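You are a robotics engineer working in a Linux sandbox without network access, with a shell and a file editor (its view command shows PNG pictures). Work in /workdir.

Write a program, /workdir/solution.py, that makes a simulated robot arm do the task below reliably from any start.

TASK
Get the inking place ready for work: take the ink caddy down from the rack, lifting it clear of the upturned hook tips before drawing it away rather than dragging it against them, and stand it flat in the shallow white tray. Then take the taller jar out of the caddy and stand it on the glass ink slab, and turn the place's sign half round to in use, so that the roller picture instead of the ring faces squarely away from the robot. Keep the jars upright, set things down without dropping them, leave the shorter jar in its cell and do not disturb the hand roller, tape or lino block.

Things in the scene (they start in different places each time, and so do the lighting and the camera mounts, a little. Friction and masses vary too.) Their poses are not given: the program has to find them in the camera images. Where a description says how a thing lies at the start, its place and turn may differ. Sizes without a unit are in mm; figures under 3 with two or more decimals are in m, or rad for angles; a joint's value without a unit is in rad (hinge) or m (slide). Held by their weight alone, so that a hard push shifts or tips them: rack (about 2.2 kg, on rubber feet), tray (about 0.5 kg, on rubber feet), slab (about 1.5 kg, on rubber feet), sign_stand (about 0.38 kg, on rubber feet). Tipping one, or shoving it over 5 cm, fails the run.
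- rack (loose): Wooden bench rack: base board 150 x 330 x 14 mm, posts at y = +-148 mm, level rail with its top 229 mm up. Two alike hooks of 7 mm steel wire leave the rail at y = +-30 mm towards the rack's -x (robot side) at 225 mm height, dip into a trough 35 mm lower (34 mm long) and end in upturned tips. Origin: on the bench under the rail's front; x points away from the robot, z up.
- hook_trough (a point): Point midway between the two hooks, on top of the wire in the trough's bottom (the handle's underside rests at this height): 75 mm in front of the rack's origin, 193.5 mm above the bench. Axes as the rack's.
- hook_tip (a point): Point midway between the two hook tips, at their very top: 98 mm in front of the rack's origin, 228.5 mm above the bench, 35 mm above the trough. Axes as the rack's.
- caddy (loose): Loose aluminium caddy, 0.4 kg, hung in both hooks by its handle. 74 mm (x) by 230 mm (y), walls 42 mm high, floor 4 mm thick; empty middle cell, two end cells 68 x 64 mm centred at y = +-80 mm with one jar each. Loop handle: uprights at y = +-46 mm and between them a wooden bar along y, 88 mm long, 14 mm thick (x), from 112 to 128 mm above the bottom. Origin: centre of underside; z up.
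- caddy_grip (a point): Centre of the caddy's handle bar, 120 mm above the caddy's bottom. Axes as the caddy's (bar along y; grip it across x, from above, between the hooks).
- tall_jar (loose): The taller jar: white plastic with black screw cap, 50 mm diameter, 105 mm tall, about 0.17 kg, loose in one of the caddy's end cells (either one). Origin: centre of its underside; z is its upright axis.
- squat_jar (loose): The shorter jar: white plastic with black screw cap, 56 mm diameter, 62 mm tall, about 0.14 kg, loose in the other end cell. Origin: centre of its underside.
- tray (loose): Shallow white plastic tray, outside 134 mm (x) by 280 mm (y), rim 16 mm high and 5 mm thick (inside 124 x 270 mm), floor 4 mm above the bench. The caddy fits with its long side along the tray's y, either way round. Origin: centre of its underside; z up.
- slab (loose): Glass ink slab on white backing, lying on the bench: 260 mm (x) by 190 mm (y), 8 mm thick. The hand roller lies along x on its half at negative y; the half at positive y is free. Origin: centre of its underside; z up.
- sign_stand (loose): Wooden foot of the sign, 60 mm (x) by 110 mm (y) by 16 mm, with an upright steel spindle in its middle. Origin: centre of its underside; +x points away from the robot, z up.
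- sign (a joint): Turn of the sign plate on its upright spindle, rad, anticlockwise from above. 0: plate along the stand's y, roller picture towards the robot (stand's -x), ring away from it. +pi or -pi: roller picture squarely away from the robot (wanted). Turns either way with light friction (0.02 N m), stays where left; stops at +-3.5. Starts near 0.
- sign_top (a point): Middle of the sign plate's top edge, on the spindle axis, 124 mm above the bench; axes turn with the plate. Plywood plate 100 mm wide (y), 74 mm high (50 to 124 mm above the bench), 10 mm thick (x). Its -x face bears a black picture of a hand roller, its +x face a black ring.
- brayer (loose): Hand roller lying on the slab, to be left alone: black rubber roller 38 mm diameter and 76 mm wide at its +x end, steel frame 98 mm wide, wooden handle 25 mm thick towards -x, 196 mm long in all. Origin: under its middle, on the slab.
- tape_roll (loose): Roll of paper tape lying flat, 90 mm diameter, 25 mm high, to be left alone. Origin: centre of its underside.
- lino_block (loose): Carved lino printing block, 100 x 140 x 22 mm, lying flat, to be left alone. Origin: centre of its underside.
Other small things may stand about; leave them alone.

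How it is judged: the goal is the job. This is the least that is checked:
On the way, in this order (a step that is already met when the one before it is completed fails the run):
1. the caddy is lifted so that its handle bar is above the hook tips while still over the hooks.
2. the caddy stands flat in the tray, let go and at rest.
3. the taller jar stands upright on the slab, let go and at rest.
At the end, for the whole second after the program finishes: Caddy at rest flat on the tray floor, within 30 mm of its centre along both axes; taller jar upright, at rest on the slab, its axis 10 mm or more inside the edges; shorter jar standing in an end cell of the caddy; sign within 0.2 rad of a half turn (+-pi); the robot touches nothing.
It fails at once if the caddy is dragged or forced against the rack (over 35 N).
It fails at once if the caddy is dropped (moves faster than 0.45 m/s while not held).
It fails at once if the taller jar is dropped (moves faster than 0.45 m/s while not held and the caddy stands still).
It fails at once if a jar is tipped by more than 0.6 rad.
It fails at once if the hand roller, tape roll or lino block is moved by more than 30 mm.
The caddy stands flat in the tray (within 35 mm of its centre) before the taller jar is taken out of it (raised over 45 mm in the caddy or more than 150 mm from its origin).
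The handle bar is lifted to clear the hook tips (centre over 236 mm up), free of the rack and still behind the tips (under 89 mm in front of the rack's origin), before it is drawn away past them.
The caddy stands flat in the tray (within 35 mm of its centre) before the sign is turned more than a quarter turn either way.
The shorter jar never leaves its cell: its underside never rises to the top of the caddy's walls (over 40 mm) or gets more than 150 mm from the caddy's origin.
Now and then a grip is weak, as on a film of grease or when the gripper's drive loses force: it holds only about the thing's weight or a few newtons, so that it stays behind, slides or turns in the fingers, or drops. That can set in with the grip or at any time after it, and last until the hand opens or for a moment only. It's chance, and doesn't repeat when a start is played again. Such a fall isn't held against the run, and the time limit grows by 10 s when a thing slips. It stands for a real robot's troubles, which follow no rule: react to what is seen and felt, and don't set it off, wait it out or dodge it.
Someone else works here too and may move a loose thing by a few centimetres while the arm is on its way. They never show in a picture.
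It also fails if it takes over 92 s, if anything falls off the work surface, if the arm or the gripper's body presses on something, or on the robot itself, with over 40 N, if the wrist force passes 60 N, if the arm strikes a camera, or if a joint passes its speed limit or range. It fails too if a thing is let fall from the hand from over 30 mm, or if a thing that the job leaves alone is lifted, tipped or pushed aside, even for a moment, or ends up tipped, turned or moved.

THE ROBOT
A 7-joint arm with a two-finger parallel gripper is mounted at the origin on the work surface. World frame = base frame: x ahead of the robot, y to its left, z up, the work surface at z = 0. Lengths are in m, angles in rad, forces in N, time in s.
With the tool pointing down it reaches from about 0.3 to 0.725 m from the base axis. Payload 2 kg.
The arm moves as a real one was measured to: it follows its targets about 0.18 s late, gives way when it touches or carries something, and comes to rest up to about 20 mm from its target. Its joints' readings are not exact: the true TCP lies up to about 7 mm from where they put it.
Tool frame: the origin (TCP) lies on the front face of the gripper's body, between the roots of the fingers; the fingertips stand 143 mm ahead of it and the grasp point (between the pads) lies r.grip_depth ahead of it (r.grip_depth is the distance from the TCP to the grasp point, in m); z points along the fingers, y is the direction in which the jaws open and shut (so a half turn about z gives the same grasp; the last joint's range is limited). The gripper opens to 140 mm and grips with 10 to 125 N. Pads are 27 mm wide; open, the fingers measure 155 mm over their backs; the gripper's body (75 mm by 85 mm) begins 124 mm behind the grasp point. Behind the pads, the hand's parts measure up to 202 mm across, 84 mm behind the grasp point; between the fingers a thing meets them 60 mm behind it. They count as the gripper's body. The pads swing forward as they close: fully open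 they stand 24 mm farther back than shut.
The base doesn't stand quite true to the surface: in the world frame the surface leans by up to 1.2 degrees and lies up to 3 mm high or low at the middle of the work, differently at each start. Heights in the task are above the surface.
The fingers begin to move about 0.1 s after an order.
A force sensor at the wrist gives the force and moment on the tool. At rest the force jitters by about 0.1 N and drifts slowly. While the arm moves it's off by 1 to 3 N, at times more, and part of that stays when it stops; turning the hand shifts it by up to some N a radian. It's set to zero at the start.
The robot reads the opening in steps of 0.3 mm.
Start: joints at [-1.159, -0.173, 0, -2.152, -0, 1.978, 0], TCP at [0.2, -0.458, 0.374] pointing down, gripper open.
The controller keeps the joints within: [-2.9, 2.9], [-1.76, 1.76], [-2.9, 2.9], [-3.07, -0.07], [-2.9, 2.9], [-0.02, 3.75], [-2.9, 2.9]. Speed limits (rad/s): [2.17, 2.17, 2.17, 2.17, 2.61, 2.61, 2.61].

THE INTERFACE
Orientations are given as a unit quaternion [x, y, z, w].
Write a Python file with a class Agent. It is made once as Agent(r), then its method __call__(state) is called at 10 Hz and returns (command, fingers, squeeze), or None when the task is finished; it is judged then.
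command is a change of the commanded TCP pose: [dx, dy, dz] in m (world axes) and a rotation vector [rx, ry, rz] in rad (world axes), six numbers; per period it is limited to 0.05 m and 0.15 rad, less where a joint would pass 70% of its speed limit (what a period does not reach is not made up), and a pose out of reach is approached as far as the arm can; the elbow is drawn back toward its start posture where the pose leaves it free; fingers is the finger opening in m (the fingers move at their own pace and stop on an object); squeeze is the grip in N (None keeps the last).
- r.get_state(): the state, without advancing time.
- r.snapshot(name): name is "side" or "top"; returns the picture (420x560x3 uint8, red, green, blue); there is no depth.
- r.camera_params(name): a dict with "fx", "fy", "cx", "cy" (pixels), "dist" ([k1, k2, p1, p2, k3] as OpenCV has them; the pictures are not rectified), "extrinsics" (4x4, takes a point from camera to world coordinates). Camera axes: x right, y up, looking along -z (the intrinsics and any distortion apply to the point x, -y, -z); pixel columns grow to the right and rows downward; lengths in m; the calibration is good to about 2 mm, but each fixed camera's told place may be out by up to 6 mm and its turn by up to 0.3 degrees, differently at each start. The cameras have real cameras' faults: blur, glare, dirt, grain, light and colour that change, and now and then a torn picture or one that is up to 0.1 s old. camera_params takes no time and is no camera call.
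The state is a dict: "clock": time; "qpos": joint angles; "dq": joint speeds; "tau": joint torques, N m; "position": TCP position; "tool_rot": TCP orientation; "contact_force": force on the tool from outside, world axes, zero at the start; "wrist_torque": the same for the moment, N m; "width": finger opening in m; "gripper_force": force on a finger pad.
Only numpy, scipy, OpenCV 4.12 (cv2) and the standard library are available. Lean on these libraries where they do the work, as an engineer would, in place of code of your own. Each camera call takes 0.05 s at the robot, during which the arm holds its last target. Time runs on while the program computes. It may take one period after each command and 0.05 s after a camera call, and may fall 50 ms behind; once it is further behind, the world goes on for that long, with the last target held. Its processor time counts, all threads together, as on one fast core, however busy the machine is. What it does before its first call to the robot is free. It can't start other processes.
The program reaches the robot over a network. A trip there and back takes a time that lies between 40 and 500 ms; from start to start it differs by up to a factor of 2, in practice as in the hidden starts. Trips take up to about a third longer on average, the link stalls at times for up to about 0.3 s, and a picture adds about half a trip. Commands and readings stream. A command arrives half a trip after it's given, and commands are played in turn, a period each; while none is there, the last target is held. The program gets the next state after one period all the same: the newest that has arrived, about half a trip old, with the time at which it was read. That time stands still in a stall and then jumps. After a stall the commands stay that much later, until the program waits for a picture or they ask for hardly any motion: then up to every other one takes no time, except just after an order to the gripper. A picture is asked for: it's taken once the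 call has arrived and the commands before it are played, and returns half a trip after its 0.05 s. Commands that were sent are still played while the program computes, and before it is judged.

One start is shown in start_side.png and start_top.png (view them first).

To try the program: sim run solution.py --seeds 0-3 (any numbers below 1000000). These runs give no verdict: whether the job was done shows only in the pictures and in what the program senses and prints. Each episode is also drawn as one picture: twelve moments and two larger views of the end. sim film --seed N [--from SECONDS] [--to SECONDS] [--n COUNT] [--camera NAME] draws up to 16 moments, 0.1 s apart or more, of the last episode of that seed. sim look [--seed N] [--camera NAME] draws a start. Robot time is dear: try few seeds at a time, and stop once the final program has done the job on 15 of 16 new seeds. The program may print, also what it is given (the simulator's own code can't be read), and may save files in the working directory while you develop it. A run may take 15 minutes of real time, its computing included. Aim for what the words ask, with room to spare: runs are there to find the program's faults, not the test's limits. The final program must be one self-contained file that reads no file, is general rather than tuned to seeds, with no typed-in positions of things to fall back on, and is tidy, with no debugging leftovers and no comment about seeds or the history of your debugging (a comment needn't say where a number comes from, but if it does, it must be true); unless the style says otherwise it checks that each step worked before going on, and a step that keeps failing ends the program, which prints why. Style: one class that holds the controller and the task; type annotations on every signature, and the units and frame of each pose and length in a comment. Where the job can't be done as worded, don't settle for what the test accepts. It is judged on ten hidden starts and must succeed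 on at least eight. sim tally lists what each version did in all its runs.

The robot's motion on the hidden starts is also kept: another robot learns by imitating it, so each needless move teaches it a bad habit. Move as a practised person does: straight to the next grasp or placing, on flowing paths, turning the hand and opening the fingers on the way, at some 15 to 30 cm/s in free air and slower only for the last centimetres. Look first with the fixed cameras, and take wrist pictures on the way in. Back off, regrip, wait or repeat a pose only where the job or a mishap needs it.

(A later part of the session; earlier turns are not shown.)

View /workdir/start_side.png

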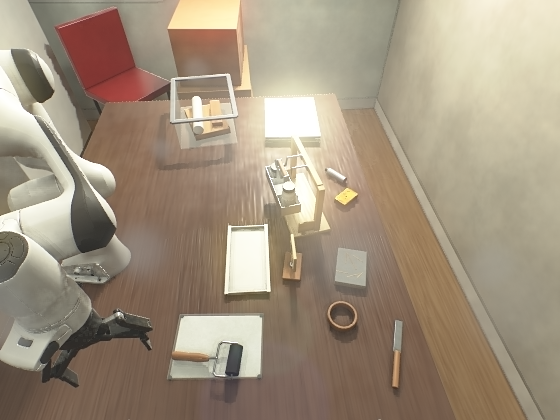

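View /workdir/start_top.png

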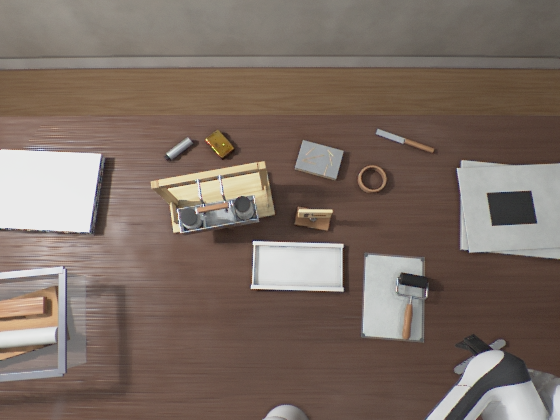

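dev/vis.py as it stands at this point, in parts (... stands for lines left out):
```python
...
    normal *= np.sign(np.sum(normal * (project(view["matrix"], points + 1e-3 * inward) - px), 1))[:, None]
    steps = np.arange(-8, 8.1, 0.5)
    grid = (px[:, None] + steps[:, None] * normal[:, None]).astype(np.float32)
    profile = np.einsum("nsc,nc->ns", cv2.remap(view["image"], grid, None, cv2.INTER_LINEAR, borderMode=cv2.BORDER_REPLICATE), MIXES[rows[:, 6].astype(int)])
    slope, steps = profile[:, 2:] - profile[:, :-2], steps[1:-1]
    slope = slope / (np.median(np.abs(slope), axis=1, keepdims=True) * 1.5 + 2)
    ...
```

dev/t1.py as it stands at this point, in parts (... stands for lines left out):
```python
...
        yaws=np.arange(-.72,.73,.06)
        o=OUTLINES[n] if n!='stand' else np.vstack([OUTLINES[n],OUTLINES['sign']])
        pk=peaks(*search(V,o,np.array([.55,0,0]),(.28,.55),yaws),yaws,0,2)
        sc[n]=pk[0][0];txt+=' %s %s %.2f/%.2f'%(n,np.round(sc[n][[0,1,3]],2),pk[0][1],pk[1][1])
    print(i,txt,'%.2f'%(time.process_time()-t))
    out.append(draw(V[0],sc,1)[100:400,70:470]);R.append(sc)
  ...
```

```bash
cd /workdir; cat > solution.py <<'E'
"""Ready the inking place: caddy into the tray, tall jar onto the slab, sign turned half round.

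Things are found by fitting their outlines to the edges in the two fixed cameras' pictures. Each
is looked at again, together with the hand, just before the hand goes down to it.

Conventions, unless a comment says otherwise:
- Lengths are in m, angles in rad, forces in N, times in s.
- The bench frame is the world frame leant and raised so that the work surface is z = 0.
- A pose is [x, y, z, yaw] in the bench frame. The hand's pose is that of the grasp point, with
  the fingers pointing down and yaw the direction in which the jaws open.
- An outline has one row per edge point: position (3), direction into the face (3), direction
  along the edge (3), colour mix, cameras that see it. Picture distances are in pixels.
- A twist is a small shift (3, m) and turn (3, rad) about a pivot, in bench axes.
"""
from collections import deque
from typing import Any, Callable, Generator, Sequence

import cv2
import numpy as np
from scipy.spatial.transform import Rotation

Array = np.ndarray
Vector = Sequence[float] | Array
View = dict[str, Any]
Scene = dict[str, Array]
Steps = Generator[None, None, Any]

PERIOD = 0.1
UP = np.array([0.0, 0.0, 1.0])
WORK_CENTRE = np.array([0.55, 0.0, 0.0, 0.0])  # pose in the middle of the area that is searched
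WORK_REACH = (0.30, 0.58)  # half size of that area along bench x and y

# Sizes of the things, each in its own frame.
HANGING = np.array([-0.075, 0.0, 0.0815])  # origin of the hung caddy in the rack's frame
HOOK_TOP = 0.229
BAR_HEIGHT = 0.120
CADDY_TOP = 0.128
CELL_Y = 0.080
FLOOR = 0.004  # of the caddy and of the tray
SLAB_TOP = 0.008
JAR_HEIGHT = 0.105
SIGN_TOP = 0.124
JAR_SPOT = np.array([-0.025, 0.048, SLAB_TOP])  # on the free half, in the slab's frame

# Motion.
FAST, CAREFUL, TOUCH = 0.28, 0.10, 0.025  # m/s: in free air, beside things, at contact
ACCELERATION = 0.5  # m/s^2
TURN_RADIUS = 0.21  # m of path that one rad of hand turn counts as
STIFFNESS = 1000.0  # N/m, by which the arm gives way under a load
TIP = 0.019  # fingertips beyond the grasp point
UNHOOK_LIFT = 0.050  # the bar clears the tips at 35 mm, the walls meet the hooks at 63 mm
DRAWN_X = -0.170  # caddy's x in the rack's frame when it is well clear of the hooks
TRIES = 4
SURE = 0.42  # least edge score, out of 1, for a thing to count as seen

# Modified Denavit-Hartenberg rows of the arm: a (m), d (m), alpha (quarter turns).
LINKS = ((0, .333, 0), (0, 0, -1), (0, .316, 1), (.0825, 0, 1), (-.0825, .384, -1), (0, 0, 1),
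         (.088, 0, 1))

CAMERAS = ("top", "side")
TOP, SIDE, BOTH = 1, 2, 3
# Mixes of red, green and blue in which a face stands out from what surrounds it.
BRIGHT, DARK, WOOD, ORANGE, METAL = range(5)
MIXES = np.float32([[.33, .34, .33], [-.33, -.34, -.33], [.7, .5, -.6], [1, -.6, -.4], [-.7, 0, 1]])


def line(start: Vector, end: Vector, inward: Vector, mix: int, step: float,
         cameras: int = BOTH) -> Array:
    """Outline of one straight edge, with a point about every `step`."""
    run = np.subtract(end, start)
    length = np.linalg.norm(run)
    count = max(2, round(length / step))
    return np.array([[*(start + run * (k + 0.5) / count), *inward, *(run / length), mix, cameras]
                     for k in range(count)])


def rectangle(x0: float, x1: float, half_y: float, z: float, mix: int, step: float) -> Array:
    """Outline of a level face that spans x0..x1 and -half_y..half_y at height z."""
    return np.vstack(
        [line((x, -half_y, z), (x, half_y, z), (n, 0, 0), mix, step) for x, n in ((x0, 1), (x1, -1))]
        + [line((x0, -n * half_y, z), (x1, -n * half_y, z), (0, n, 0), mix, step) for n in (1, -1)])


def arc(radius: float, z: float, mix: int, cameras: int, span: float = np.pi) -> Array:
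    """Outline of a level circle, within `span` either way of the -y direction."""
    angles = -np.pi / 2 + span * np.linspace(-1, 1, 49)[1::2]
    return np.array([[radius * c, radius * s, z, -c, -s, 0, -s, c, 0, mix, cameras]
                     for c, s in zip(np.cos(angles), np.sin(angles))])


def cap(radius: float, top: float) -> Array:
    """Outline of a jar's cap. From the side its top may glare, but its band stays black."""
    return np.vstack([arc(radius, top, DARK, TOP), arc(radius, top, BRIGHT, SIDE, 1.0)[::2],
                      arc(radius, top - 0.014, DARK, SIDE, 1.1)[::2]])


BAR = rectangle(-.007, .007, .043, CADDY_TOP, ORANGE, .004)
OUTLINES = {
    "rack": np.vstack([rectangle(0, .022, .159, HOOK_TOP, WOOD, .009),
                       rectangle(-.085, .065, .165, .014, WOOD, .012)]),
    "caddy": np.vstack([BAR, rectangle(-.038, .038, .116, .042, METAL, .010)]),
    "tall": cap(.0215, JAR_HEIGHT),
    "squat": cap(.0240, .062),
    "tray": rectangle(-.0745, .0745, .141, .016, BRIGHT, .010),
    "slab": rectangle(-.125, .125, .090, .002, BRIGHT, .010),
    "stand": rectangle(-.030, .030, .055, .016, WOOD, .007),
    "sign": rectangle(-.005, .005, .050, SIGN_TOP, BRIGHT, .005),
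}
# Boxes (x0, x1, y0, y1, z0, z1) by which a thing hides others, in its own frame.
SOLIDS = {
    "rack": [(0, .022, -.159, .159, .2, HOOK_TOP), (0, .022, .137, .159, 0, HOOK_TOP),
             (0, .022, -.159, -.137, 0, HOOK_TOP), (-.06, 0, .142, .154, 0, .06),
             (-.06, 0, -.154, -.142, 0, .06)],
    "caddy": [(-.037, .037, -.115, .115, 0, .042), (-.007, .007, -.048, .048, .112, CADDY_TOP),
              (-.009, .009, .044, .048, 0, CADDY_TOP), (-.009, .009, -.048, -.044, 0, CADDY_TOP)],
    "tall": [(-.015, .015, -.015, .015, 0, JAR_HEIGHT), (-.022, .022, -.022, .022, 0, .080)],
    "squat": [(-.017, .017, -.017, .017, 0, .062)],
    "sign": [(-.005, .005, -.05, .05, .05, SIGN_TOP)],
}


# ---------------------------------------------------------------------------------- geometry

def spin(yaw: float) -> Array:
    """Rotation matrix about z."""
    c, s = np.cos(yaw), np.sin(yaw)
    return np.array([[c, -s, 0], [s, c, 0], [0, 0, 1]])


def within(pose: Array, local: Vector, yaw: float = 0.0) -> Array:
    """Bench pose of a point and yaw given in the frame of `pose`."""
    return np.r_[pose[:3] + spin(pose[3]) @ local, pose[3] + yaw]


def relative(pose: Array, other: Array) -> Array:
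    """Pose `other` in the frame of `pose`."""
    return np.r_[(other[:3] - pose[:3]) @ spin(pose[3]), other[3] - pose[3]]


def at_height(pose: Array, z: float) -> Array:
    """The same pose at bench height z."""
    return np.array([pose[0], pose[1], z, pose[3]])


def half_turn_rest(angle: float) -> float:
    """What is left of an angle when whole half turns are taken away."""
    return (angle + np.pi / 2) % np.pi - np.pi / 2


def carried(outline: Array, rotation: Array, position: Array) -> Array:
    """An outline turned by a rotation matrix and then shifted."""
    moved = outline.copy()
    moved[:, :9] = (outline[:, :9].reshape(-1, 3) @ rotation.T).reshape(-1, 9)
    moved[:, :3] += position
    return moved


def posed(outline: Array, pose: Array) -> Array:
    """A thing's outline, taken from its own frame to the frame that `pose` is given in."""
    return carried(outline, spin(pose[3]), pose[:3])


def twist_matrix(twist: Array, pivot: Array) -> Array:
    """4x4 transform of a twist about a pivot."""
    matrix = np.eye(4)
    matrix[:3, :3] = Rotation.from_rotvec(twist[3:]).as_matrix()
    matrix[:3, 3] = pivot + twist[:3] - matrix[:3, :3] @ pivot
    return matrix


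def nearest_on(polyline: Array, point: Array) -> Array:
    """The point of a polyline that is nearest to `point`."""
    start, run = polyline[:-1], np.diff(polyline, axis=0)
    share = (np.sum((point - start) * run, 1) / (np.sum(run * run, 1) + 1e-12)).clip(0, 1)
    options = start + share[:, None] * run
    return options[np.linalg.norm(options - point, axis=1).argmin()]


def trajectory(start: Array, legs: Sequence[tuple[Array, float, float]], arrival: float) -> Array:
    """One hand pose per period along straight legs with rounded corners.

    A leg is (end pose, top speed in m/s, rounding of the corner at its end in m). The last
    centimetres are slowed towards the `arrival` speed (m/s).
    """
    scale = np.array([1, 1, 1, TURN_RADIUS])
    corners = np.array([start] + [leg[0] for leg in legs]) * scale
    share = np.linspace(0, 1, 40)[1:, None]
    points, limits = [corners[:1]], [[0.0]]
    for k, (_, speed, rounding) in enumerate(legs, 1):
        corner = corners[k]
        back, ahead = points[-1][-1] - corner, corners[min(k + 1, len(legs))] - corner
        back *= min(0.99, rounding / (np.linalg.norm(back) + 1e-9))
        ahead *= min(0.6, rounding / (np.linalg.norm(ahead) + 1e-9))
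        points.append(points[-1][-1] * (1 - share) + (corner + back) * share)
        points.append(corner + back * (1 - share) ** 2 + ahead * share ** 2)
        limits += [np.full(len(share), speed), np.linspace(speed, legs[min(k, len(legs) - 1)][1], len(share))]
    points, limits = np.vstack(points), np.concatenate(limits)
    along = np.r_[0, np.cumsum(np.linalg.norm(np.diff(points, axis=0), axis=1) + 1e-9)]
    s = np.linspace(0, along[-1], max(5, int(along[-1] / 0.002)))
    path = np.stack([np.interp(s, along, column) for column in points.T], 1)
    bend = np.linalg.norm(np.gradient(np.gradient(path, s, axis=0), s, axis=0), axis=1)
    top = np.minimum(np.interp(s, along, limits), np.sqrt(1.5 * ACCELERATION / (bend + 1e-6)))
    top = np.minimum(top, arrival + 3.0 * (s[-1] - s))
    top[[0, -1]] = 0.01
    speed = np.sqrt(np.min(top ** 2 + 2 * ACCELERATION * np.abs(s[:, None] - s), axis=1))
    times = np.r_[0, np.cumsum(2 * np.diff(s) / (speed[1:] + speed[:-1]))]
    ticks = np.linspace(0, times[-1], int(times[-1] / PERIOD) + 2)[1:]
    return np.stack([np.interp(ticks, times, column) for column in path.T], 1) / scale


# ------------------------------------------------------------------------------------ vision

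def pinhole(camera: dict[str, Any]) -> Array:
    """Intrinsic matrix, in pixels."""
    return np.array([[camera["fx"], 0, camera["cx"]], [0, camera["fy"], camera["cy"]], [0, 0, 1]])


def project(view: View, points: Array) -> Array:
    """Pixels of bench points."""
    rays = points @ view["matrix"][:, :3].T + view["matrix"][:, 3]
    return rays[..., :2] / rays[..., 2:]


def eye(view: View) -> Array:
    """Bench position of the camera."""
    return -np.linalg.solve(view["matrix"][:, :3], view["matrix"][:, 3])


def visible(view: View, outline: Array, scene: Scene) -> Array:
    """The rows of a bench-frame outline that neither the arm nor any thing hides."""
    rows = outline[outline[:, 10].astype(int) & view["camera"] > 0]
    column, row = np.round(project(view, rows[:, :3])).astype(int).T
    height, width = view["clear"].shape
    rows = rows[view["clear"][row.clip(0, height - 1), column.clip(0, width - 1)] > 0]
    for name in SOLIDS.keys() & scene.keys():
        pose, boxes = scene[name], np.array(SOLIDS[name])[:, None]
        start = (rows[:, :3] - pose[:3]) @ spin(pose[3])
        ray = (eye(view) - rows[:, :3]) @ spin(pose[3]) + 1e-9
        low, high = (boxes[..., 0::2] - start) / ray, (boxes[..., 1::2] - start) / ray
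        enter, leave = np.minimum(low, high).max(2), np.maximum(low, high).min(2)
        rows = rows[~np.any(leave > np.maximum(enter, 0.004), axis=0)]
    return rows


def measure(view: View, rows: Array, span: float) -> dict[str, Array]:
    """Look across each bench-frame outline point, about `span` pixels far, for its edge.

    Gives the edge's offset (pixels), a weight, how well the picture agrees with the point
    where it is now (-1 to 1), and the offset gained by moving the point (pixels per m).
    """
    points = rows[:, :3]
    pixels = project(view, points)
    motion = np.stack([project(view, points + 1e-4 * axis) - pixels for axis in np.eye(3)], 2) / 1e-4
    normal = np.einsum("nij,nj->ni", motion, rows[:, 6:9])[:, ::-1] * [1, -1]
    side = np.sign(np.einsum("ni,nij,nj->n", normal, motion, rows[:, 3:6]))
    normal *= (side / np.linalg.norm(normal, axis=1))[:, None]
    steps = np.arange(-8, 8.1, 0.5)
    grid = (pixels[:, None] + steps[:, None] * normal[:, None]).astype(np.float32)
    colours = cv2.remap(view["image"], grid, None, cv2.INTER_LINEAR, borderMode=cv2.BORDER_REPLICATE)
    profile = np.einsum("nsc,nc->ns", colours, MIXES[rows[:, 9].astype(int)])
    slope, steps = profile[:, 2:] - profile[:, :-2], steps[1:-1]
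    slope /= 1.5 * np.median(np.abs(slope), axis=1, keepdims=True) + 2
    likely = slope * np.exp(-0.5 * (steps / span) ** 2)
    around = likely.argmax(1).clip(2, len(steps) - 3)[:, None] + np.arange(-2, 3)
    mass = np.take_along_axis(slope, around, 1).clip(0) ** 2 + 1e-9
    peak, here = likely.max(1).clip(0), slope[:, len(steps) // 2]
    return {"points": points, "offset": np.average(steps[around], 1, mass),
            "weight": peak / np.hypot(peak, 1.5), "score": here / np.hypot(here, 1.0),
            "gain": np.einsum("ni,nij->nj", normal, motion)}


def leverage(edges: dict[str, Array], pivot: Array) -> Array:
    """Pixels that each edge point moves per unit of twist about a bench pivot."""
    return np.c_[edges["gain"], np.cross(edges["points"] - pivot, edges["gain"])]


def adjust(design: Array, edges: Sequence[dict[str, Array]], spread: Array, so_far: Array) -> Array:
    """Robust least-squares step onto the edges for values expected within `spread` of zero."""
    offset = np.concatenate([e["offset"] for e in edges])
    weight = np.concatenate([e["weight"] for e in edges]) ** 2
    design = design * spread
    step = np.zeros(len(spread))
    for tolerance in (3.0, 1.0, 0.6, 0.6):
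        trust = design.T * weight / (1 + ((offset - design @ step) / tolerance) ** 2)
        step = np.linalg.solve(trust @ design + np.eye(len(step)), trust @ offset - so_far / spread)
    return step * spread


def agreement(views: Sequence[View], outline: Array, scene: Scene) -> float:
    """How well the pictures bear out a bench-frame outline; little in sight counts for less."""
    scores = [measure(view, rows, 1.0)["score"] for view in views
              if len(rows := visible(view, outline, scene))]
    return sum(s.sum() for s in scores) / (sum(map(len, scores)) + 6)


def refine(views: Sequence[View], outline: Array, pose: Array, scene: Scene,
           spread: Vector = (.005, .005, 1e-6, .05)) -> Array:
    """The pose, within about `spread` of the given one, at which an outline fits best."""
    start, back = pose, relative(pose, np.zeros(4))
    seen = [(view, posed(rows, back)) for view in views
            if len(rows := visible(view, posed(outline, pose), scene))]
    for span in (2.5, 1.6, 1.2) if seen else ():
        edges = [measure(view, posed(rows, pose), span) for view, rows in seen]
        design = np.vstack([leverage(e, pose[:3])[:, [0, 1, 2, 5]] for e in edges])
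        pose = pose + adjust(design, edges, np.array(spread), pose - start)
    return pose


def candidates(views: Sequence[View], outline: Array, guess: Array, reach: tuple[float, float],
               turn: float, count: int) -> list[Array]:
    """The poses within `reach` (bench x, y) and `turn` of a guess where an outline shows best."""
    cell = 0.004 if max(reach) > 0.02 else 0.002
    yaws = guess[3] + 0.06 * np.arange(-round(turn / 0.06), round(turn / 0.06) + 1)
    half = np.ceil(np.array(reach) / cell).astype(int)
    pad = int(np.linalg.norm(outline[:, :2], axis=1).max() / cell) + 2
    nx, ny = (2 * half + 1).tolist()
    corner = guess[:2] - (half + pad) * cell
    total = np.zeros((len(yaws), nx, ny), np.float32)
    for view in views:
        rows = outline[outline[:, 10].astype(int) & view["camera"] > 0]
        slopes = {}
        for z, mix in set(map(tuple, rows[:, [2, 9]].tolist())):
            plane = np.array([[0, cell, corner[0]], [cell, 0, corner[1]], [0, 0, z + guess[2]], [0, 0, 1]])
            flat, clear = (cv2.warpPerspective(picture, view["matrix"] @ plane, (ny + 2 * pad, nx + 2 * pad),
                                               flags=cv2.INTER_LINEAR | cv2.WARP_INVERSE_MAP)
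                           for picture in (view["image"], view["clear"]))
            flat = flat @ MIXES[int(mix)]
            gx, gy = cv2.Sobel(flat, -1, 0, 1), cv2.Sobel(flat, -1, 1, 0)
            strength = cv2.magnitude(gx, gy)
            scale = clear / cv2.magnitude(strength, cv2.blur(strength, (25, 25)) + 8)
            slopes[z, mix] = gx * scale, gy * scale
        for k, yaw in enumerate(yaws):
            turned = carried(rows, spin(yaw), np.zeros(3))
            cells = np.round(turned[:, :2] / cell).astype(int) + pad
            score, across = np.zeros((nx, ny), np.float32), {}
            for (i, j), (z, x, y, mix) in zip(cells.tolist(), turned[:, [2, 3, 4, 9]].tolist()):
                if (z, x, y, mix) not in across:
                    gx, gy = slopes[z, mix]
                    across[z, x, y, mix] = cv2.addWeighted(gx, x, gy, y, 0)
                score += across[z, x, y, mix][i:i + nx, j:j + ny]
            total[k] += score + cv2.dilate(score, np.ones((3, 3), np.uint8))
    best, which, found = total.max(0), total.argmax(0), []
    for _ in range(count):
        j, i = cv2.minMaxLoc(best)[3]
        found.append(np.r_[guess[:2] + (np.array([i, j]) - half) * cell, guess[2], yaws[which[i, j]]])
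        cv2.circle(best, (j, i), 3, -1e6, -1)
    return found


def locate(views: Sequence[View], name: str, outline: Array, guess: Array, scene: Scene,
           reach: tuple[float, float], turn: float, count: int = 2) -> tuple[Array, float]:
    """Best pose of a thing near a guess, and its score."""
    fits = []
    for pose in candidates(views, outline, guess, reach, turn, count):
        spread = (.005, .005, 1e-6, .05 if turn else 1e-6)
        pose = refine(views, outline, pose, {**scene, name: pose}, spread)
        fits.append((pose, agreement(views, posed(outline, pose), {**scene, name: pose})))
    return max(fits, key=lambda fit: fit[1])


def hand_outline(width: float) -> Array:
    """Outline of the finger pads and of the dark cap on the wrist, in the tool frame."""
    tip = 0.143 - 0.024 * (width / 0.14) ** 2.4
    pads = [line((0, side * y, tip - 0.055), (0, side * y, tip), (0, side * inward, 0), DARK, .004, SIDE)
            for side in (1, -1) for y, inward in ((width / 2 - 0.001, 1), (width / 2 + 0.009, -1))]
    return np.vstack(pads + [arc(0.0335, -0.280, DARK, TOP)])


class Agent:
    """Looks, plans and steers the arm; the task is a generator that advances once a period."""

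    def __init__(self, r: Any) -> None:
        self.r = r
        self.cameras = [r.camera_params(name) for name in CAMERAS]
        self.undistort = [cv2.initUndistortRectifyMap(pinhole(c), np.asarray(c["dist"], float), None,
                                                      pinhole(c), (560, 420), cv2.CV_32FC1)
                          for c in self.cameras]
        self.calibration = np.zeros((3, 6))  # twists of the top camera, the side camera, the bench
        self.bench = np.eye(4)  # bench frame to world frame
        self.hand_error = np.zeros(6)  # twist from the hand as read to the hand as seen
        self.scene: Scene = {}
        self.state: dict[str, Any] = {}
        self.target = np.zeros(4)  # hand pose wanted now
        self.recent: deque[Array] = deque(maxlen=7)  # the targets that the arm may still be passing
        self.trim = np.zeros(6)  # twist added to the target to cancel friction and sag
        self.trimming = True
        self.sent: tuple[Array, Rotation] | None = None  # commanded TCP pose, world frame
        self.opening, self.squeeze = 0.14, 40.0
        self.task = self.run()

    def __call__(self, state: dict[str, Any]) -> tuple[Array, float, float] | None:
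        self.state = state
        try:
            next(self.task)
        except StopIteration:
            return None
        except RuntimeError as reason:
            print(f"Stopped: {reason}")
            return None
        return self.command(), self.opening, self.squeeze

    # ---------------------------------------------------------------------------- controller

    def tool(self, state: dict[str, Any]) -> tuple[Array, Array]:
        """Grasp point and tool rotation matrix in the bench frame, as the joints give them."""
        rotation = self.bench[:3, :3].T @ Rotation.from_quat(state["tool_rot"]).as_matrix()
        tcp = (state["position"] - self.bench[:3, 3]) @ self.bench[:3, :3]
        return tcp + self.r.grip_depth * rotation[:, 2], rotation

    def hand(self) -> Array:
        """Present hand pose."""
        point, rotation = self.tool(self.state)
        yaw = np.arctan2(-rotation[1, 1], -rotation[0, 1])
        return np.r_[point + self.hand_error[:3], self.target[3] + half_turn_rest(yaw - self.target[3])]

    def force(self) -> Array:
        """Force on the hand from outside, world axes."""
        return np.array(self.state["contact_force"])

    def deviation(self) -> Array:
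        """Twist from the hand to the nearest place on the path that it is following."""
        hand, recent = self.hand(), np.array([*self.recent, self.target])
        lean = np.cross(self.tool(self.state)[1][:, 2], -UP)
        yaw = np.clip(hand[3], recent[:, 3].min(), recent[:, 3].max())
        return np.r_[nearest_on(recent[:, :3], hand[:3]) - hand[:3], lean[:2], yaw - hand[3]]

    def command(self) -> Array:
        """Change of the commanded TCP pose (world axes) that brings the hand to its target."""
        self.recent.append(self.target)
        if self.trimming:
            speed = np.linalg.norm(self.recent[-1][:3] - self.recent[0][:3]) / (6 * PERIOD)
            self.trim += 0.16 / (1 + (speed / 0.15) ** 2) * self.deviation()
            limit = np.repeat([0.025, 0.06], 3)
            self.trim = self.trim.clip(-limit, limit)
        rotation = (Rotation.from_matrix(self.bench[:3, :3]) * Rotation.from_rotvec(self.trim[3:])
                    * Rotation.from_euler("xz", [np.pi, self.target[3] - np.pi / 2]))
        point = self.target[:3] + self.trim[:3] - self.hand_error[:3]
        tcp = self.bench[:3] @ np.r_[point, 1] - rotation.apply(self.r.grip_depth * UP)
        position, previous = self.sent
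        shift, turn = tcp - position, (rotation * previous.inv()).as_rotvec()
        shift *= min(1.0, 0.035 / (np.linalg.norm(shift) + 1e-9))
        turn *= min(1.0, 0.145 / (np.linalg.norm(turn) + 1e-9))
        self.sent = position + shift, Rotation.from_rotvec(turn) * previous
        return np.r_[shift, turn]

    def wait(self, seconds: float, until: Callable[[], bool] = lambda: False) -> Steps:
        """Hold the target; True as soon as `until` is met."""
        for _ in range(round(seconds / PERIOD)):
            if until():
                return True
            yield
        return until()

    def move(self, *legs: tuple[Array, float, float], arrival: float = 0.08,
             stop: Callable[[], bool] = lambda: False) -> Steps:
        """Follow legs as `trajectory` takes them; False if `stop` cut the move short."""
        for pose in trajectory(self.target, legs, arrival):
            if stop():
                return False
            self.target = pose
            yield
        return True

    def halt(self) -> None:
        """Give up the part of the path that the arm has not reached yet."""
        self.target = self.hand()
        self.recent.extend([self.target] * 7)

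    def descend(self, goal: Array) -> Steps:
        """Take the open hand down to a grasp pose; False, and back up, if it meets something."""
        start, rest = self.target, self.force()

        def blocked() -> bool:
            return self.force()[2] - rest[2] > 5.0

        def there() -> bool:
            miss = self.hand() - goal
            return np.linalg.norm(miss[:2]) < 0.0025 and abs(miss[2]) < 0.005

        yield from self.move(*self.legs_down(goal), arrival=0.05, stop=blocked)
        yield from self.wait(0.8, lambda: there() or blocked())
        if not blocked():
            return True
        self.halt()
        yield from self.move((at_height(self.target, start[2]), CAREFUL, 0))
        return False

    def legs_down(self, goal: Array) -> list[tuple[Array, float, float]]:
        """Legs from a hover to a pose below it, making up any sideways offset first."""
        aside = np.linalg.norm((goal - self.target)[[0, 1, 3]] * [1, 1, 0.1]) > 0.006
        return [(at_height(goal, self.target[2]), FAST, 0.02)] * int(aside) + [(goal, 0.15, 0)]

    def grip(self, size: float, squeeze: float) -> Steps:
        """Close on something `size` thick, gently at the end; True if it is held."""
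        self.trimming, self.squeeze = False, squeeze
        for gap in (0.010, 0.002, -0.005):
            self.opening = size + gap
            yield
        self.opening = 0.0
        yield from self.wait(1.0, lambda: self.state["gripper_force"] > 0.6 * squeeze)
        return abs(self.state["width"] - size) < 0.005 and self.state["gripper_force"] > 0.3 * squeeze

    def release(self, opening: float) -> Steps:
        """Open the fingers where the hand is."""
        self.opening = opening
        held = self.state["width"]
        yield from self.wait(1.0, lambda: self.state["width"] > min(held + 0.004, opening - 0.002))
        self.trimming = True

    def set_down(self, goal: Array, weight: float, lost: Callable[[], bool]) -> Steps:
        """Lower a load towards a hand pose until it is felt to stand; False if it never does."""
        rest = self.force()

        def standing() -> bool:
            return self.force()[2] - rest[2] > max(3.0, 0.7 * weight)

        def done() -> bool:
            self.trimming = self.trimming and self.force()[2] - rest[2] < 2.0
            return standing() or lost()

        if (yield from self.move(*self.legs_down(goal), arrival=TOUCH, stop=done)):
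            yield from self.move((at_height(goal, goal[2] - 0.03), TOUCH, 0), stop=done)
        felt = standing() and not lost()
        self.target = at_height(self.target, max(self.target[2], self.hand()[2] - 0.008))
        return felt

    # ---------------------------------------------------------------------------- perception

    def projection(self, index: int) -> Array:
        """3x4 matrix from bench points to pixels of an undistorted picture."""
        told = np.array(self.cameras[index]["extrinsics"], float)
        pose = twist_matrix(self.calibration[index], told[:3, 3]) @ told @ np.diag([1, -1, -1, 1])
        return pinhole(self.cameras[index]) @ (np.linalg.inv(pose) @ self.bench)[:3]

    def clear_of_arm(self, view: View) -> Array:
        """Mask that is 1 where the robot does not cover the picture."""
        frame, joints = np.linalg.inv(self.bench), []
        for angle, (a, d, alpha) in zip(view["state"]["qpos"], LINKS):
            link = np.eye(4)
            link[:3, :3] = Rotation.from_euler("XZ", [alpha * np.pi / 2, angle]).as_matrix()
            link[:3, 3] = [a, 0, 0] + d * link[:3, 2]
            frame = frame @ link
            joints.append(frame)
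        point, rotation = self.tool(view["state"])
        axis, jaw = rotation[:, 2], rotation[:, 1]
        wrist, bulge = joints[4][:3, 3], joints[4][:3, 1] * 0.07
        limbs = [(joints[1][:3, 3], joints[3][:3, 3], 0.09), (joints[3][:3, 3], wrist, 0.06),
                 (joints[3][:3, 3], wrist + bulge, 0.06), (wrist, joints[6][:3, 3], 0.06),
                 (point - 0.37 * axis, point - 0.16 * axis, 0.055)]
        half = view["state"]["width"] / 2
        for side in (jaw, -jaw):
            limbs += [(point - 0.15 * axis + 0.04 * side, point - 0.06 * axis + (half + 0.015) * side, 0.025),
                      (point - 0.05 * axis + (half + 0.004) * side, point + 0.015 * axis + (half + 0.004) * side, 0.009)]
        mask = np.zeros(view["image"].shape[:2], np.float32)
        mask[4:-4, 4:-4] = 1
        for start, end, radius in limbs:
            for centre in np.linspace(start, end, 8):
                depth = max(0.1, view["matrix"][2] @ np.r_[centre, 1])
                size = radius * self.cameras[view["camera"] - 1]["fx"] / depth
                cv2.circle(mask, np.round(project(view, centre)).astype(int).tolist(), round(size), 0, -1)
        return mask

    def look(self, cameras: Sequence[str] = CAMERAS) -> list[View]:
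        """Take pictures, each with its projection and the robot's state at the time."""
        views = []
        for name in cameras:
            index = CAMERAS.index(name)
            picture = cv2.remap(self.r.snapshot(name), *self.undistort[index], cv2.INTER_LINEAR)
            self.state = self.r.get_state()
            view = {"camera": index + 1, "matrix": self.projection(index), "state": self.state,
                    "image": cv2.GaussianBlur(picture.astype(np.float32), (0, 0), 0.6)}
            views.append({**view, "clear": self.clear_of_arm(view)})
        self.recent.extend([self.target] * 2 * len(views))
        return views

    def calibrate(self, views: Sequence[View], spans: Sequence[float]) -> None:
        """Adjust both cameras, the bench plane and the things together until all agree."""
        names = list(self.scene)
        spread = np.r_[([.001] * 3 + [.0008] * 3) * 2, 1e-6, 1e-6, .0007, .004, .004, 1e-6,
                       [.02, .02, .2] * len(names)]
        for span in spans:
            edges, blocks = [], []
            for index, view in enumerate(views):
                for k, name in enumerate(names):
                    pose = self.scene[name]
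                    rows = visible(view, posed(OUTLINES[name], pose), self.scene)
                    if len(rows):
                        edges.append(measure(view, rows, span))
                        block = np.zeros((len(rows), len(spread)))
                        block[:, 6 * index:6 * index + 6] = -leverage(edges[-1], eye(view))
                        block[:, 12:18] = leverage(edges[-1], WORK_CENTRE[:3])
                        block[:, 18 + 3 * k:21 + 3 * k] = leverage(edges[-1], pose[:3])[:, [0, 1, 5]]
                        blocks.append(block)
            so_far = np.r_[self.calibration.ravel(), np.zeros(3 * len(names))]
            step = adjust(np.vstack(blocks), edges, spread, so_far)
            self.calibration += step[:18].reshape(3, 6)
            self.bench = twist_matrix(self.calibration[2], WORK_CENTRE[:3])
            for index, view in enumerate(views):
                view["matrix"] = self.projection(index)
            for name, (x, y, yaw) in zip(names, step[18:].reshape(-1, 3)):
                self.scene[name] = self.scene[name] + [x, y, 0, yaw]

    def survey(self) -> bool:
        """Find every thing anywhere on the bench; True if both cameras bear the result out."""
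        self.calibration[:], self.bench, self.scene = 0, np.eye(4), {}
        views, scene = self.look(), self.scene
        for name in ("tray", "slab"):
            scene[name] = candidates(views, OUTLINES[name], WORK_CENTRE, WORK_REACH, 0.6, 1)[0]
        self.calibrate(views, (4, 2))
        loaded = np.vstack([OUTLINES["rack"], posed(BAR, np.r_[HANGING, 0])])
        scene["rack"] = locate(views, "rack", loaded, WORK_CENTRE, scene, WORK_REACH, 0.6, 5)[0]
        whole = np.vstack([OUTLINES["stand"], OUTLINES["sign"]])
        scene["stand"] = locate(views, "sign", whole, WORK_CENTRE, scene, WORK_REACH, 0.9, 5)[0]
        self.fit_sign(views, scene["stand"][3], 0.5)
        scene["caddy"] = locate(views, "caddy", OUTLINES["caddy"], within(scene["rack"], HANGING),
                                scene, (0.012, 0.012), 0.06, 1)[0]
        self.calibrate(views, (2, 1.2))
        seen = all(agreement([view], posed(OUTLINES[name], pose), scene) > 0.3
                   for name, pose in scene.items() for view in views)
        return self.find_jars(views) and seen

    def fit_sign(self, views: Sequence[View], yaw: float, turn: float) -> float:
        """Fit the plate, within `turn` of a bench yaw, and then its stand; gives the score."""
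        scene = self.scene
        scene["sign"], score = locate(views, "sign", OUTLINES["sign"], np.r_[scene["stand"][:3], yaw],
                                      scene, (0.004, 0.004), turn, 1)
        scene["stand"] = refine(views, OUTLINES["stand"], scene["stand"], scene, (.003, .003, 1e-6, .15))
        return score

    def find_jars(self, views: Sequence[View]) -> bool:
        """Tell by the heights of the caps which jar is in which cell; True if that is plain."""
        options = []
        for end in (1, -1):
            cells = {name: within(self.scene["caddy"], (0, side * CELL_Y, FLOOR)) * [1, 1, 1, 0]
                     for name, side in (("tall", end), ("squat", -end))}
            fits = {name: locate(views, name, OUTLINES[name], cell, {**self.scene, **cells},
                                 (0.006, 0.006), 0, 1) for name, cell in cells.items()}
            score = sum(fit[1] - (np.linalg.norm(fit[0] - cells[name]) / 0.02) ** 2
                        for name, fit in fits.items())
            options.append((score, {name: fit[0] for name, fit in fits.items()}))
        worse, better = sorted(options, key=lambda option: option[0])
        self.scene.update(better[1])
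        self.note("jars", round(better[0], 2), round(worse[0], 2), relative(self.scene["caddy"], self.scene["tall"]) * 1000, relative(self.scene["caddy"], self.scene["squat"]) * 1000)
        return better[0] - worse[0] > 0.2

    def note(self, *what: Any) -> None:
        pass

    def sight_hand(self, views: Sequence[View]) -> None:
        """Measure where the hand really is, and put right what its target still lacks."""
        error = self.hand_error.copy()
        for span in (3.0, 2.0, 1.2):
            edges, blocks = [], []
            for view in views:
                point, rotation = self.tool(view["state"])
                rotation = Rotation.from_rotvec(error[3:]).as_matrix() @ rotation
                point = point + error[:3]
                rows = carried(hand_outline(view["state"]["width"]), rotation,
                               point - self.r.grip_depth * rotation[:, 2])
                edges.append(measure(view, rows[rows[:, 10] == view["camera"]], span))
                blocks.append(leverage(edges[-1], point))
            error += adjust(np.vstack(blocks), edges, np.array([.002, .002, .0005, .002, .002, 1e-6]),
                            error - self.hand_error)
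        self.note("hand", error * 1000, [e["score"].mean().round(2) for e in edges])
        if all(e["score"].mean() > 0.3 for e in edges):
            self.hand_error = error

    def put(self, name: str, pose: Array, riders: Sequence[str] = ()) -> None:
        """Note a thing's new pose; its riders have come along."""
        for rider in riders:
            local = relative(self.scene[name], self.scene[rider])
            self.scene[rider] = within(pose, local[:3], local[3]) * [1, 1, 1, rider not in ("tall", "squat")]
        self.scene[name] = pose

    def track(self, views: Sequence[View], name: str, riders: Sequence[str] = ()) -> bool:
        """Follow a thing that someone may have shifted; True if it is seen."""
        before = self.scene[name]
        outline = np.vstack([OUTLINES[name]] + [posed(OUTLINES[rider], relative(before, self.scene[rider]))
                                                for rider in riders if rider in ("sign", "caddy") and name != "tray"])
        stayed = refine(views, outline, before, self.scene)
        fits = [(agreement(views, posed(outline, stayed), self.scene) + 0.05, stayed)]
        others = {key: pose for key, pose in self.scene.items() if key not in riders}
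        pose, _ = locate(views, name, outline, before, others, (0.07, 0.07), 0.36)
        scene = dict(self.scene)
        self.put(name, pose, riders)
        fits.append((agreement(views, posed(outline, pose), self.scene), pose))
        self.scene.update(scene)
        score, pose = max(fits, key=lambda fit: fit[0])
        self.note("track", name, [round(f[0], 2) for f in fits], (pose - before) * 1000)
        if score > SURE:
            self.put(name, pose, riders)
        return score > SURE

    # ---------------------------------------------------------------------------------- task

    def clearance(self, start: Array, end: Array, radius: float, names: Sequence[str]) -> float:
        """Bench height of the tallest named thing within `radius` of a straight way."""
        way, height = np.array([start[:2], end[:2]]), 0.0
        for name in names:
            for x0, x1, y0, y1, _, top in SOLIDS[name]:
                for y in np.linspace(y0, y1, 7):
                    spot = within(self.scene[name], ((x0 + x1) / 2, y, top))
                    if np.linalg.norm(nearest_on(way, spot[:2]) - spot[:2]) < radius + (x1 - x0) / 2:
                        height = max(height, spot[2])
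        return height

    def arch(self, goal: Array, height: float, rise: float = 0.0) -> list[tuple[Array, float, float]]:
        """Legs that go straight up to bench height `rise`, then over `height` to a hover pose."""
        here, height = self.target, max(height, rise)
        legs = []
        if height > here[2] + 0.002:
            rounding = 0.03 if height > rise + 0.02 else 0.02
            legs.append((at_height(here, height + 0.008), 0.2, rounding))
        if height > goal[2] + 0.01 and height > rise:
            legs.append((at_height(goal, height + 0.008), FAST, 0.04))
        return legs + [(goal, FAST, 0)]

    def run(self) -> Steps:
        """The whole job."""
        if not any(self.survey() for _ in range(TRIES)):
            raise RuntimeError("the things could not be made out in the pictures")
        self.note("survey", self.scene, self.calibration * 1000)
        self.target = self.hand()
        self.recent.append(self.target)
        self.sent = np.array(self.state["position"]), Rotation.from_quat(self.state["tool_rot"])
        scene = self.scene

        # caddy
        self.opening = 0.045
        hover = at_height(scene["caddy"], HOOK_TOP + TIP + 0.025)
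        middle = at_height((self.target + hover) / 2, hover[2] + 0.025)
        yield from self.move((middle, FAST, 0.2), (hover, FAST, 0))
        views = self.look()
        self.sight_hand(views)
        self.track(views, "rack", ("caddy", "tall", "squat"))
        x = relative(scene["rack"], scene["caddy"])[0]
        grasp = within(scene["rack"], (x, 0, HANGING[2] + BAR_HEIGHT - 0.005))
        self.note("descend", (yield from self.descend(grasp)), (self.hand() - grasp) * 1000)
        self.note("grip", (yield from self.grip(0.014, 70)))
        start, empty = self.hand(), self.force()
        hold = relative(start, scene["caddy"])
        self.trim[2] += 7.0 / STIFFNESS
        self.trimming = True
        top = within(scene["rack"], (-0.073, 0, start[2] + UNHOOK_LIFT))
        yield from self.move((top, CAREFUL, 0))
        yield
        views = self.look(["side"])
        self.note("lift", (self.hand() - top) * 1000, self.force() - empty)
        self.put("caddy", within(self.hand(), hold[:3], hold[3]), ("tall", "squat"))
        pose = refine(views, OUTLINES["caddy"], scene["caddy"], scene, (.005, 1e-6, .01, .02))
        self.note("lift seen", (pose - scene["caddy"]) * 1000)
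        drawn = within(scene["rack"], (DRAWN_X, 0, top[2]))
        hover = within(at_height(scene["tray"], 0.05), -hold[:3])
        yield from self.move((drawn, 0.15, 0.02), (at_height(hover, top[2] + 0.02), FAST, 0.06), (hover, FAST, 0))
        views = self.look()
        self.put("caddy", within(self.hand(), hold[:3], hold[3]), ("tall", "squat"))
        self.track(views, "tray")
        goal = within(at_height(scene["tray"], FLOOR), -hold[:3])
        self.note("down", (yield from self.set_down(goal, 7.0, lambda: False)), (self.hand() - goal) * 1000)
        self.put("caddy", at_height(within(self.hand(), hold[:3], hold[3]), FLOOR), ("tall", "squat"))
        yield from self.release(0.076)
        self.trim[2] -= 7.0 / STIFFNESS
        self.target = at_height(self.target, goal[2])

        # jar
        hover = np.r_[scene["tall"][:2], JAR_HEIGHT + TIP + 0.04, scene["caddy"][3]]
        yield from self.move(*self.arch(hover, 0, CADDY_TOP + TIP + 0.01))
        views = self.look()
        self.sight_hand(views)
        self.track(views, "tray", ("caddy", "tall", "squat"))
        self.track(views, "caddy", ("tall", "squat"))
        grasp = np.r_[scene["tall"][:2], scene["tall"][2] + 0.070, scene["caddy"][3]]
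        self.note("descend", (yield from self.descend(grasp)), (self.hand() - grasp) * 1000)
        self.note("grip", (yield from self.grip(0.050, 40)))
        self.trimming = True
        hover = within(scene["slab"], JAR_SPOT + (0.070 + 0.04) * UP)
        height = self.clearance(self.target, hover, 0.031, ["caddy"])
        height = max(height, self.clearance(self.target, hover, 0.07, ["sign"]))
        yield from self.move(*self.arch(hover, height + 0.025 + 0.070, 0.07 + 0.070))
        views = self.look()
        scene["tall"] = (self.hand() - [0, 0, 0.070, 0]) * [1, 1, 1, 0]
        self.track(views, "slab")
        goal = within(scene["slab"], JAR_SPOT + 0.070 * UP)
        self.note("down", (yield from self.set_down(goal, 1.7, lambda: False)), (self.hand() - goal) * 1000)
        scene["tall"] = at_height(self.hand(), SLAB_TOP) * [1, 1, 1, 0]
        yield from self.release(0.076)

        # sign
        hover = at_height(scene["sign"], SIGN_TOP + TIP + 0.03)
        yield from self.move(*self.arch(hover, 0, SLAB_TOP + JAR_HEIGHT + TIP + 0.02))
        views = self.look()
        self.sight_hand(views)
        self.track(views, "stand", ("sign",))
        self.note("jar", locate(views, "tall", OUTLINES["tall"], scene["tall"], scene, (.03, .03), 0), scene["tall"])
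        self.opening = 0.045
        grasp = at_height(scene["sign"], SIGN_TOP - 0.022)
        self.note("descend", (yield from self.descend(grasp)), (self.hand() - grasp) * 1000)
        self.note("grip", (yield from self.grip(0.010, 20)))
        goal = np.r_[self.target[:3], scene["stand"][3] + np.pi]
        yield from self.move((goal, FAST, 0))
        yield from self.wait(0.8, lambda: abs(self.hand()[3] - goal[3]) < 0.03)
        yield from self.release(0.04)
        yield from self.move((at_height(self.target, hover[2]), 0.2, 0))
        views = self.look()
        scene["sign"][3] = goal[3]
        self.track(views, "stand", ("sign",))
        self.note("sign", self.fit_sign(views, goal[3], 0.5), scene["sign"] - scene["stand"])
E
cat > dev/wrap.py <<'E'


import pickle, time
np.set_printoptions(precision=1, suppress=True, linewidth=200)
_Base = Agent
class _R:
    def __init__(s, r, a): s.r, s.a, s.grip_depth = r, a, r.grip_depth
    def camera_params(s, n): return s.r.camera_params(n)
    def get_state(s): return s.r.get_state()
    def snapshot(s, n):
        im = s.r.snapshot(n); s.a.raw.append((n, im, s.r.get_state())); return im
class Agent(_Base):
    def __init__(s, r):
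        s.raw, s.log, s.looks, s.notes = [], [], [], []
        super().__init__(_R(r, s))
    def note(s, *w):
        if w[0] == 'survey':
            w = ('survey', {k: (v * 1000).round().astype(int).tolist() for k, v in w[1].items() if k in ('rack','tray','slab','stand')}, w[2][2])
        print('%.1f' % s.state['clock'], *w)
    def look(s, *a):
        v = super().look(*a)
        s.looks.append(dict(views=[{**x, 'image': x['image'].round().astype('u1'), 'clear': x['clear'].astype('u1')} for x in v], scene=dict(s.scene), herr=s.hand_error.copy(), bench=s.bench.copy()))
        return v
    def __call__(s, st):
        t = time.process_time()
        try: out = super().__call__(st)
        except Exception:
            import traceback; print(traceback.format_exc()); out = None
        s.log.append(dict(st=s.state, target=s.target.copy(), hand=s.hand(), trim=s.trim.copy(), out=out, cpu=time.process_time() - t))
        if out is None:
            f = 'data/r_%d.pkl' % (s.cameras[0]['extrinsics'][0][3] * 1e6)
            print(f)
            pickle.dump(dict(raw=s.raw, log=s.log, looks=s.looks, cams=s.cameras, scene=s.scene), open(f, 'wb'))
        return out
E
cat > dev/t6.py <<'E'
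import sys;sys.path.insert(0,'/workdir')
from util import *
import solution as S, time
np.set_printoptions(precision=1,suppress=True,linewidth=200)
class R:
    grip_depth=.1243
    def __init__(s,d,k):s.d,s.k=d,k
    def camera_params(s,n):return s.d['cam'][n]
    def snapshot(s,n):return s.d['im'][n][s.k]
    def get_state(s):return s.d['st']
if __name__=='__main__':
  B=[]
  for i,d in enumerate(load()):
    for k in(0,1):
        a=S.Agent(R(d,k));N=[];a.note=lambda *w:N.extend(w[1:]);t=time.process_time();ok=a.survey();t=time.process_time()-t
        V=a.look();sc=a.scene;B.append(a.calibration.ravel()*1000)
        print(i,ok,'%.2f'%t,*[x if np.isscalar(x) else x[:2] for x in N],a.calibration[2][2:5]*1000,' '.join('%s %.2f/%.2f'%(n,*[S.agreement([v],S.posed(S.OUTLINES[n],sc[n]),sc) for v in V]) for n in sc),'%.2f'%(sc['sign'][3]-sc['stand'][3]))
  print(np.mean(B,0),np.std(B,0),sep='\n')
E
cd dev; OMP_NUM_THREADS=1 python3 t6.py
```

```text
0 True 0.69 1.41 0.22 [ -0.9 -79.8] [ 2.2 79.5] [ 0.4 11.5  4.7] tray 0.93/0.93 slab 0.82/0.90 rack 0.76/0.70 stand 0.78/0.75 sign 0.71/0.86 caddy 0.86/0.60 tall 0.73/0.77 squat 0.54/0.46 -0.19
0 True 0.71 1.41 0.22 [ -0.9 -79.9] [ 2.2 79.5] [ 0.4 11.4  4.6] tray 0.93/0.93 slab 0.82/0.90 rack 0.76/0.70 stand 0.78/0.74 sign 0.71/0.86 caddy 0.86/0.60 tall 0.73/0.77 squat 0.54/0.46 -0.19
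1 True 0.68 1.5 0.3 [-3.6 76.1] [  1.3 -80.7] [ 0.2  9.4 -1.7] tray 0.92/0.91 slab 0.78/0.87 rack 0.81/0.78 stand 0.82/0.81 sign 0.81/0.78 caddy 0.82/0.67 tall 0.74/0.58 squat 0.73/0.73 0.09
1 True 0.70 1.5 0.34 [-3.6 76.2] [  1.3 -80.7] [ 0.2  9.3 -1.6] tray 0.92/0.91 slab 0.79/0.87 rack 0.78/0.78 stand 0.82/0.81 sign 0.81/0.78 caddy 0.82/0.67 tall 0.74/0.58 squat 0.73/0.73 0.10
2 True 0.70 1.41 0.18 [ -0.6 -80.5] [-0.8 80.4] [-0.6  2.5 10.3] tray 0.93/0.93 slab 0.86/0.87 rack 0.91/0.80 stand 0.79/0.86 sign 0.81/0.47 caddy 0.76/0.49 tall 0.72/0.68 squat 0.75/0.25 0.06
2 True 0.65 1.42 0.17 [ -0.6 -80.5] [-0.8 80.4] [-0.6  2.4 10.5] tray 0.93/0.93 slab 0.86/0.87 rack 0.91/0.81 stand 0.79/0.86 sign 0.81/0.47 caddy 0.76/0.49 tall 0.73/0.68 squat 0.75/0.25 0.06
3 True 0.65 1.52 0.13 [ -1.1 -81.5] [-2.5 79.4] [-0.6  1.6 -8.2] tray 0.92/0.92 slab 0.83/0.89 rack 0.89/0.88 stand 0.82/0.74 sign 0.79/0.73 caddy 0.82/0.41 tall 0.74/0.75 squat 0.70/0.49 0.09
3 True 0.67 1.51 0.14 [ -1.2 -81.5] [-2.6 79.4] [-0.7  1.6 -8.3] tray 0.92/0.92 slab 0.84/0.89 rack 0.89/0.88 stand 0.82/0.75 sign 0.79/0.73 caddy 0.81/0.41 tall 0.74/0.75 squat 0.69/0.49 0.09
4 False 0.67 1.5 0.34 [-3.  78.3] [  0.3 -80.6] [0.1 5.2 7.7] tray 0.92/0.90 slab 0.82/0.91 rack 0.74/0.53 stand 0.83/0.78 sign 0.79/0.83 caddy 0.83/0.17 tall 0.73/0.52 squat 0.75/0.67 0.22
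4 False 0.61 1.49 0.38 [-2.8 78.4] [  0.3 -80.6] [0.1 5.1 7.3] tray 0.92/0.91 slab 0.82/0.91 rack 0.73/0.43 stand 0.83/0.78 sign 0.79/0.82 caddy 0.82/0.17 tall 0.73/0.51 squat 0.75/0.67 0.22
5 True 0.67 0.97 0.05 [-4.5 75.9] [  0.2 -80.1] [ 0.4 15.2  0.7] tray 0.93/0.92 slab 0.78/0.89 rack 0.58/0.77 stand 0.81/0.81 sign 0.83/0.82 caddy 0.74/0.56 tall 0.45/0.12 squat 0.67/0.60 0.00
5 True 0.66 0.99 0.05 [-4.5 75.8] [  0.2 -80.1] [ 0.4 15.2  0.7] tray 0.93/0.92 slab 0.78/0.89 rack 0.58/0.76 stand 0.81/0.82 sign 0.83/0.81 caddy 0.74/0.56 tall 0.46/0.14 squat 0.67/0.60 0.00
6 True 0.63 1.33 0.26 [  0.9 -81.6] [ 0.1 80.8] [ 0.7 -0.3  6.9] tray 0.92/0.90 slab 0.82/0.89 rack 0.87/0.61 stand 0.85/0.84 sign 0.70/0.85 caddy 0.83/0.69 tall 0.77/0.67 squat 0.60/0.31 -0.03
6 True 0.85 1.34 0.26 [  1.2 -81.4] [ 0.3 81.2] [ 0.7 -0.1  6.8] tray 0.92/0.90 slab 0.82/0.89 rack 0.86/0.61 stand 0.85/0.84 sign 0.70/0.85 caddy 0.83/0.69 tall 0.77/0.68 squat 0.60/0.32 -0.03
7 True 0.78 1.42 0.37 [ 0.5 76.4] [  0.6 -81.7] [ 0.3 10.7 -3. ] tray 0.92/0.88 slab 0.82/0.87 rack 0.86/0.66 stand 0.82/0.78 sign 0.71/0.85 caddy 0.81/0.37 tall 0.63/0.53 squat 0.72/0.70 -0.25
7 True 0.75 1.42 0.35 [ 0.5 76.6] [  0.5 -81.5] [ 0.3 10.5 -3.2] tray 0.92/0.86 slab 0.82/0.87 rack 0.86/0.65 stand 0.82/0.78 sign 0.71/0.85 caddy 0.81/0.36 tall 0.62/0.53 squat 0.72/0.71 -0.25
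8 True 0.81 1.51 0.22 [ -0.8 -81.4] [-1.  77.7] [-0.2  0.8  5.2] tray 0.92/0.93 slab 0.86/0.88 rack 0.87/0.74 stand 0.83/0.83 sign 0.65/0.86 caddy 0.83/0.74 tall 0.78/0.75 squat 0.72/0.37 -0.19
8 True 0.71 1.51 0.22 [ -0.8 -81.4] [-1.1 77.7] [-0.2  0.8  5.2] tray 0.92/0.93 slab 0.87/0.88 rack 0.88/0.74 stand 0.83/0.83 sign 0.65/0.86 caddy 0.83/0.75 tall 0.78/0.75 squat 0.72/0.37 -0.19
9 True 0.68 1.25 0.18 [ -1.  -81.5] [ 1.7 78.2] [ 0.6 -0.8  7.5] tray 0.92/0.92 slab 0.82/0.91 rack 0.67/0.72 stand 0.81/0.85 sign 0.76/0.84 caddy 0.47/0.68 tall 0.74/0.73 squat 0.51/0.21 -0.01
9 True 0.72 1.27 0.16 [ -0.8 -81.4] [ 1.8 78.1] [ 0.6 -0.7  7.7] tray 0.92/0.92 slab 0.82/0.91 rack 0.67/0.73 stand 0.81/0.85 sign 0.76/0.84 caddy 0.49/0.67 tall 0.74/0.73 squat 0.54/0.23 -0.01
10 True 0.72 1.37 0.27 [  1.  -80.8] [ 2.5 79.4] [ 0.8  8.7 10.4] tray 0.92/0.89 slab 0.85/0.91 rack 0.82/0.70 stand 0.84/0.83 sign 0.77/0.86 caddy 0.83/0.59 tall 0.76/0.74 squat 0.57/0.39 0.18
10 True 0.73 1.37 0.27 [  1.  -80.8] [ 2.5 79.3] [ 0.9  8.6 10.7] tray 0.92/0.89 slab 0.85/0.91 rack 0.82/0.71 stand 0.84/0.83 sign 0.76/0.86 caddy 0.83/0.70 tall 0.75/0.74 squat 0.58/0.39 0.18
11 False 0.74 1.41 0.32 [ -0.8 -80.4] [-1.9 78.4] [ 0.1  0.6 -0.8] tray 0.93/0.92 slab 0.84/0.87 rack 0.86/0.43 stand 0.83/0.32 sign 0.82/0.66 caddy 0.84/0.24 tall 0.73/0.76 squat 0.52/0.52 -0.20
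11 True 0.80 1.31 0.14 [ -1.2 -81. ] [-3.  76.7] [ 0.2  1.2 -0.4] tray 0.93/0.92 slab 0.84/0.87 rack 0.54/0.55 stand 0.83/0.35 sign 0.74/0.55 caddy 0.62/0.64 tall 0.74/0.75 squat 0.49/0.42 -0.20
12 True 0.87 1.32 0.34 [ -1.2 -80.9] [-1.4 80.5] [-0.1 -0.4 -5.1] tray 0.91/0.84 slab 0.80/0.88 rack 0.59/0.71 stand 0.84/0.84 sign 0.82/0.81 caddy 0.76/0.77 tall 0.76/0.66 squat 0.71/0.17 0.14
12 True 0.80 1.32 0.33 [ -1. -81.] [-1.5 80.5] [-0.1 -0.4 -5. ] tray 0.92/0.85 slab 0.79/0.87 rack 0.61/0.73 stand 0.84/0.84 sign 0.82/0.82 caddy 0.77/0.76 tall 0.76/0.66 squat 0.71/0.19 0.14
13 True 0.85 1.16 -0.03 [-5.3 76.3] [  1.5 -81.1] [0.3 4.2 9.7] tray 0.92/0.92 slab 0.80/0.91 rack 0.76/0.73 stand 0.75/0.81 sign 0.82/0.80 caddy 0.79/0.75 tall 0.54/0.35 squat 0.65/0.68 0.13
13 True 0.75 1.14 -0.01 [-5.5 76.2] [  1.3 -81.2] [0.3 4.3 9.6] tray 0.91/0.92 slab 0.80/0.91 rack 0.76/0.73 stand 0.77/0.81 sign 0.82/0.80 caddy 0.79/0.76 tall 0.52/0.34 squat 0.67/0.67 0.13
14 True 0.73 1.16 0.29 [-3.1 76.1] [  0.1 -80.6] [-0.4  8.5  3. ] tray 0.92/0.93 slab 0.78/0.90 rack 0.88/0.76 stand 0.83/0.85 sign 0.81/0.87 caddy 0.80/0.68 tall 0.51/0.30 squat 0.67/0.66 -0.21
14 True 0.82 1.18 0.3 [-3.  76.1] [  0.1 -80.6] [-0.4  8.5  3.1] tray 0.92/0.93 slab 0.78/0.90 rack 0.87/0.76 stand 0.83/0.85 sign 0.81/0.87 caddy 0.80/0.68 tall 0.53/0.30 squat 0.69/0.66 -0.21
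15 True 0.75 1.41 0.35 [ -1.5 -80.3] [-0.7 79.3] [-0.7 -3.4 -2.6] tray 0.92/0.92 slab 0.83/0.90 rack 0.85/0.69 stand 0.82/0.66 sign 0.82/0.81 caddy 0.79/0.57 tall 0.76/0.76 squat 0.50/0.48 0.25
15 True 0.82 1.44 0.32 [ -1.1 -80.3] [-0.7 78.9] [-0.6 -3.1 -2.2] tray 0.92/0.92 slab 0.83/0.90 rack 0.85/0.69 stand 0.82/0.66 sign 0.81/0.81 caddy 0.78/0.57 tall 0.76/0.76 squat 0.55/0.47 0.25
[-0.4 -0.4  0.1 -0.4  0.2  0.3  0.4  0.4 -0.2  0.  -0.3 -0.5 -0.   0.   0.1  4.6  2.8  0. ]
[1.2 1.  0.5 0.8 0.9 0.5 1.2 1.  0.9 1.  0.8 0.9 0.  0.  0.5 5.2 5.7 0. ]
```

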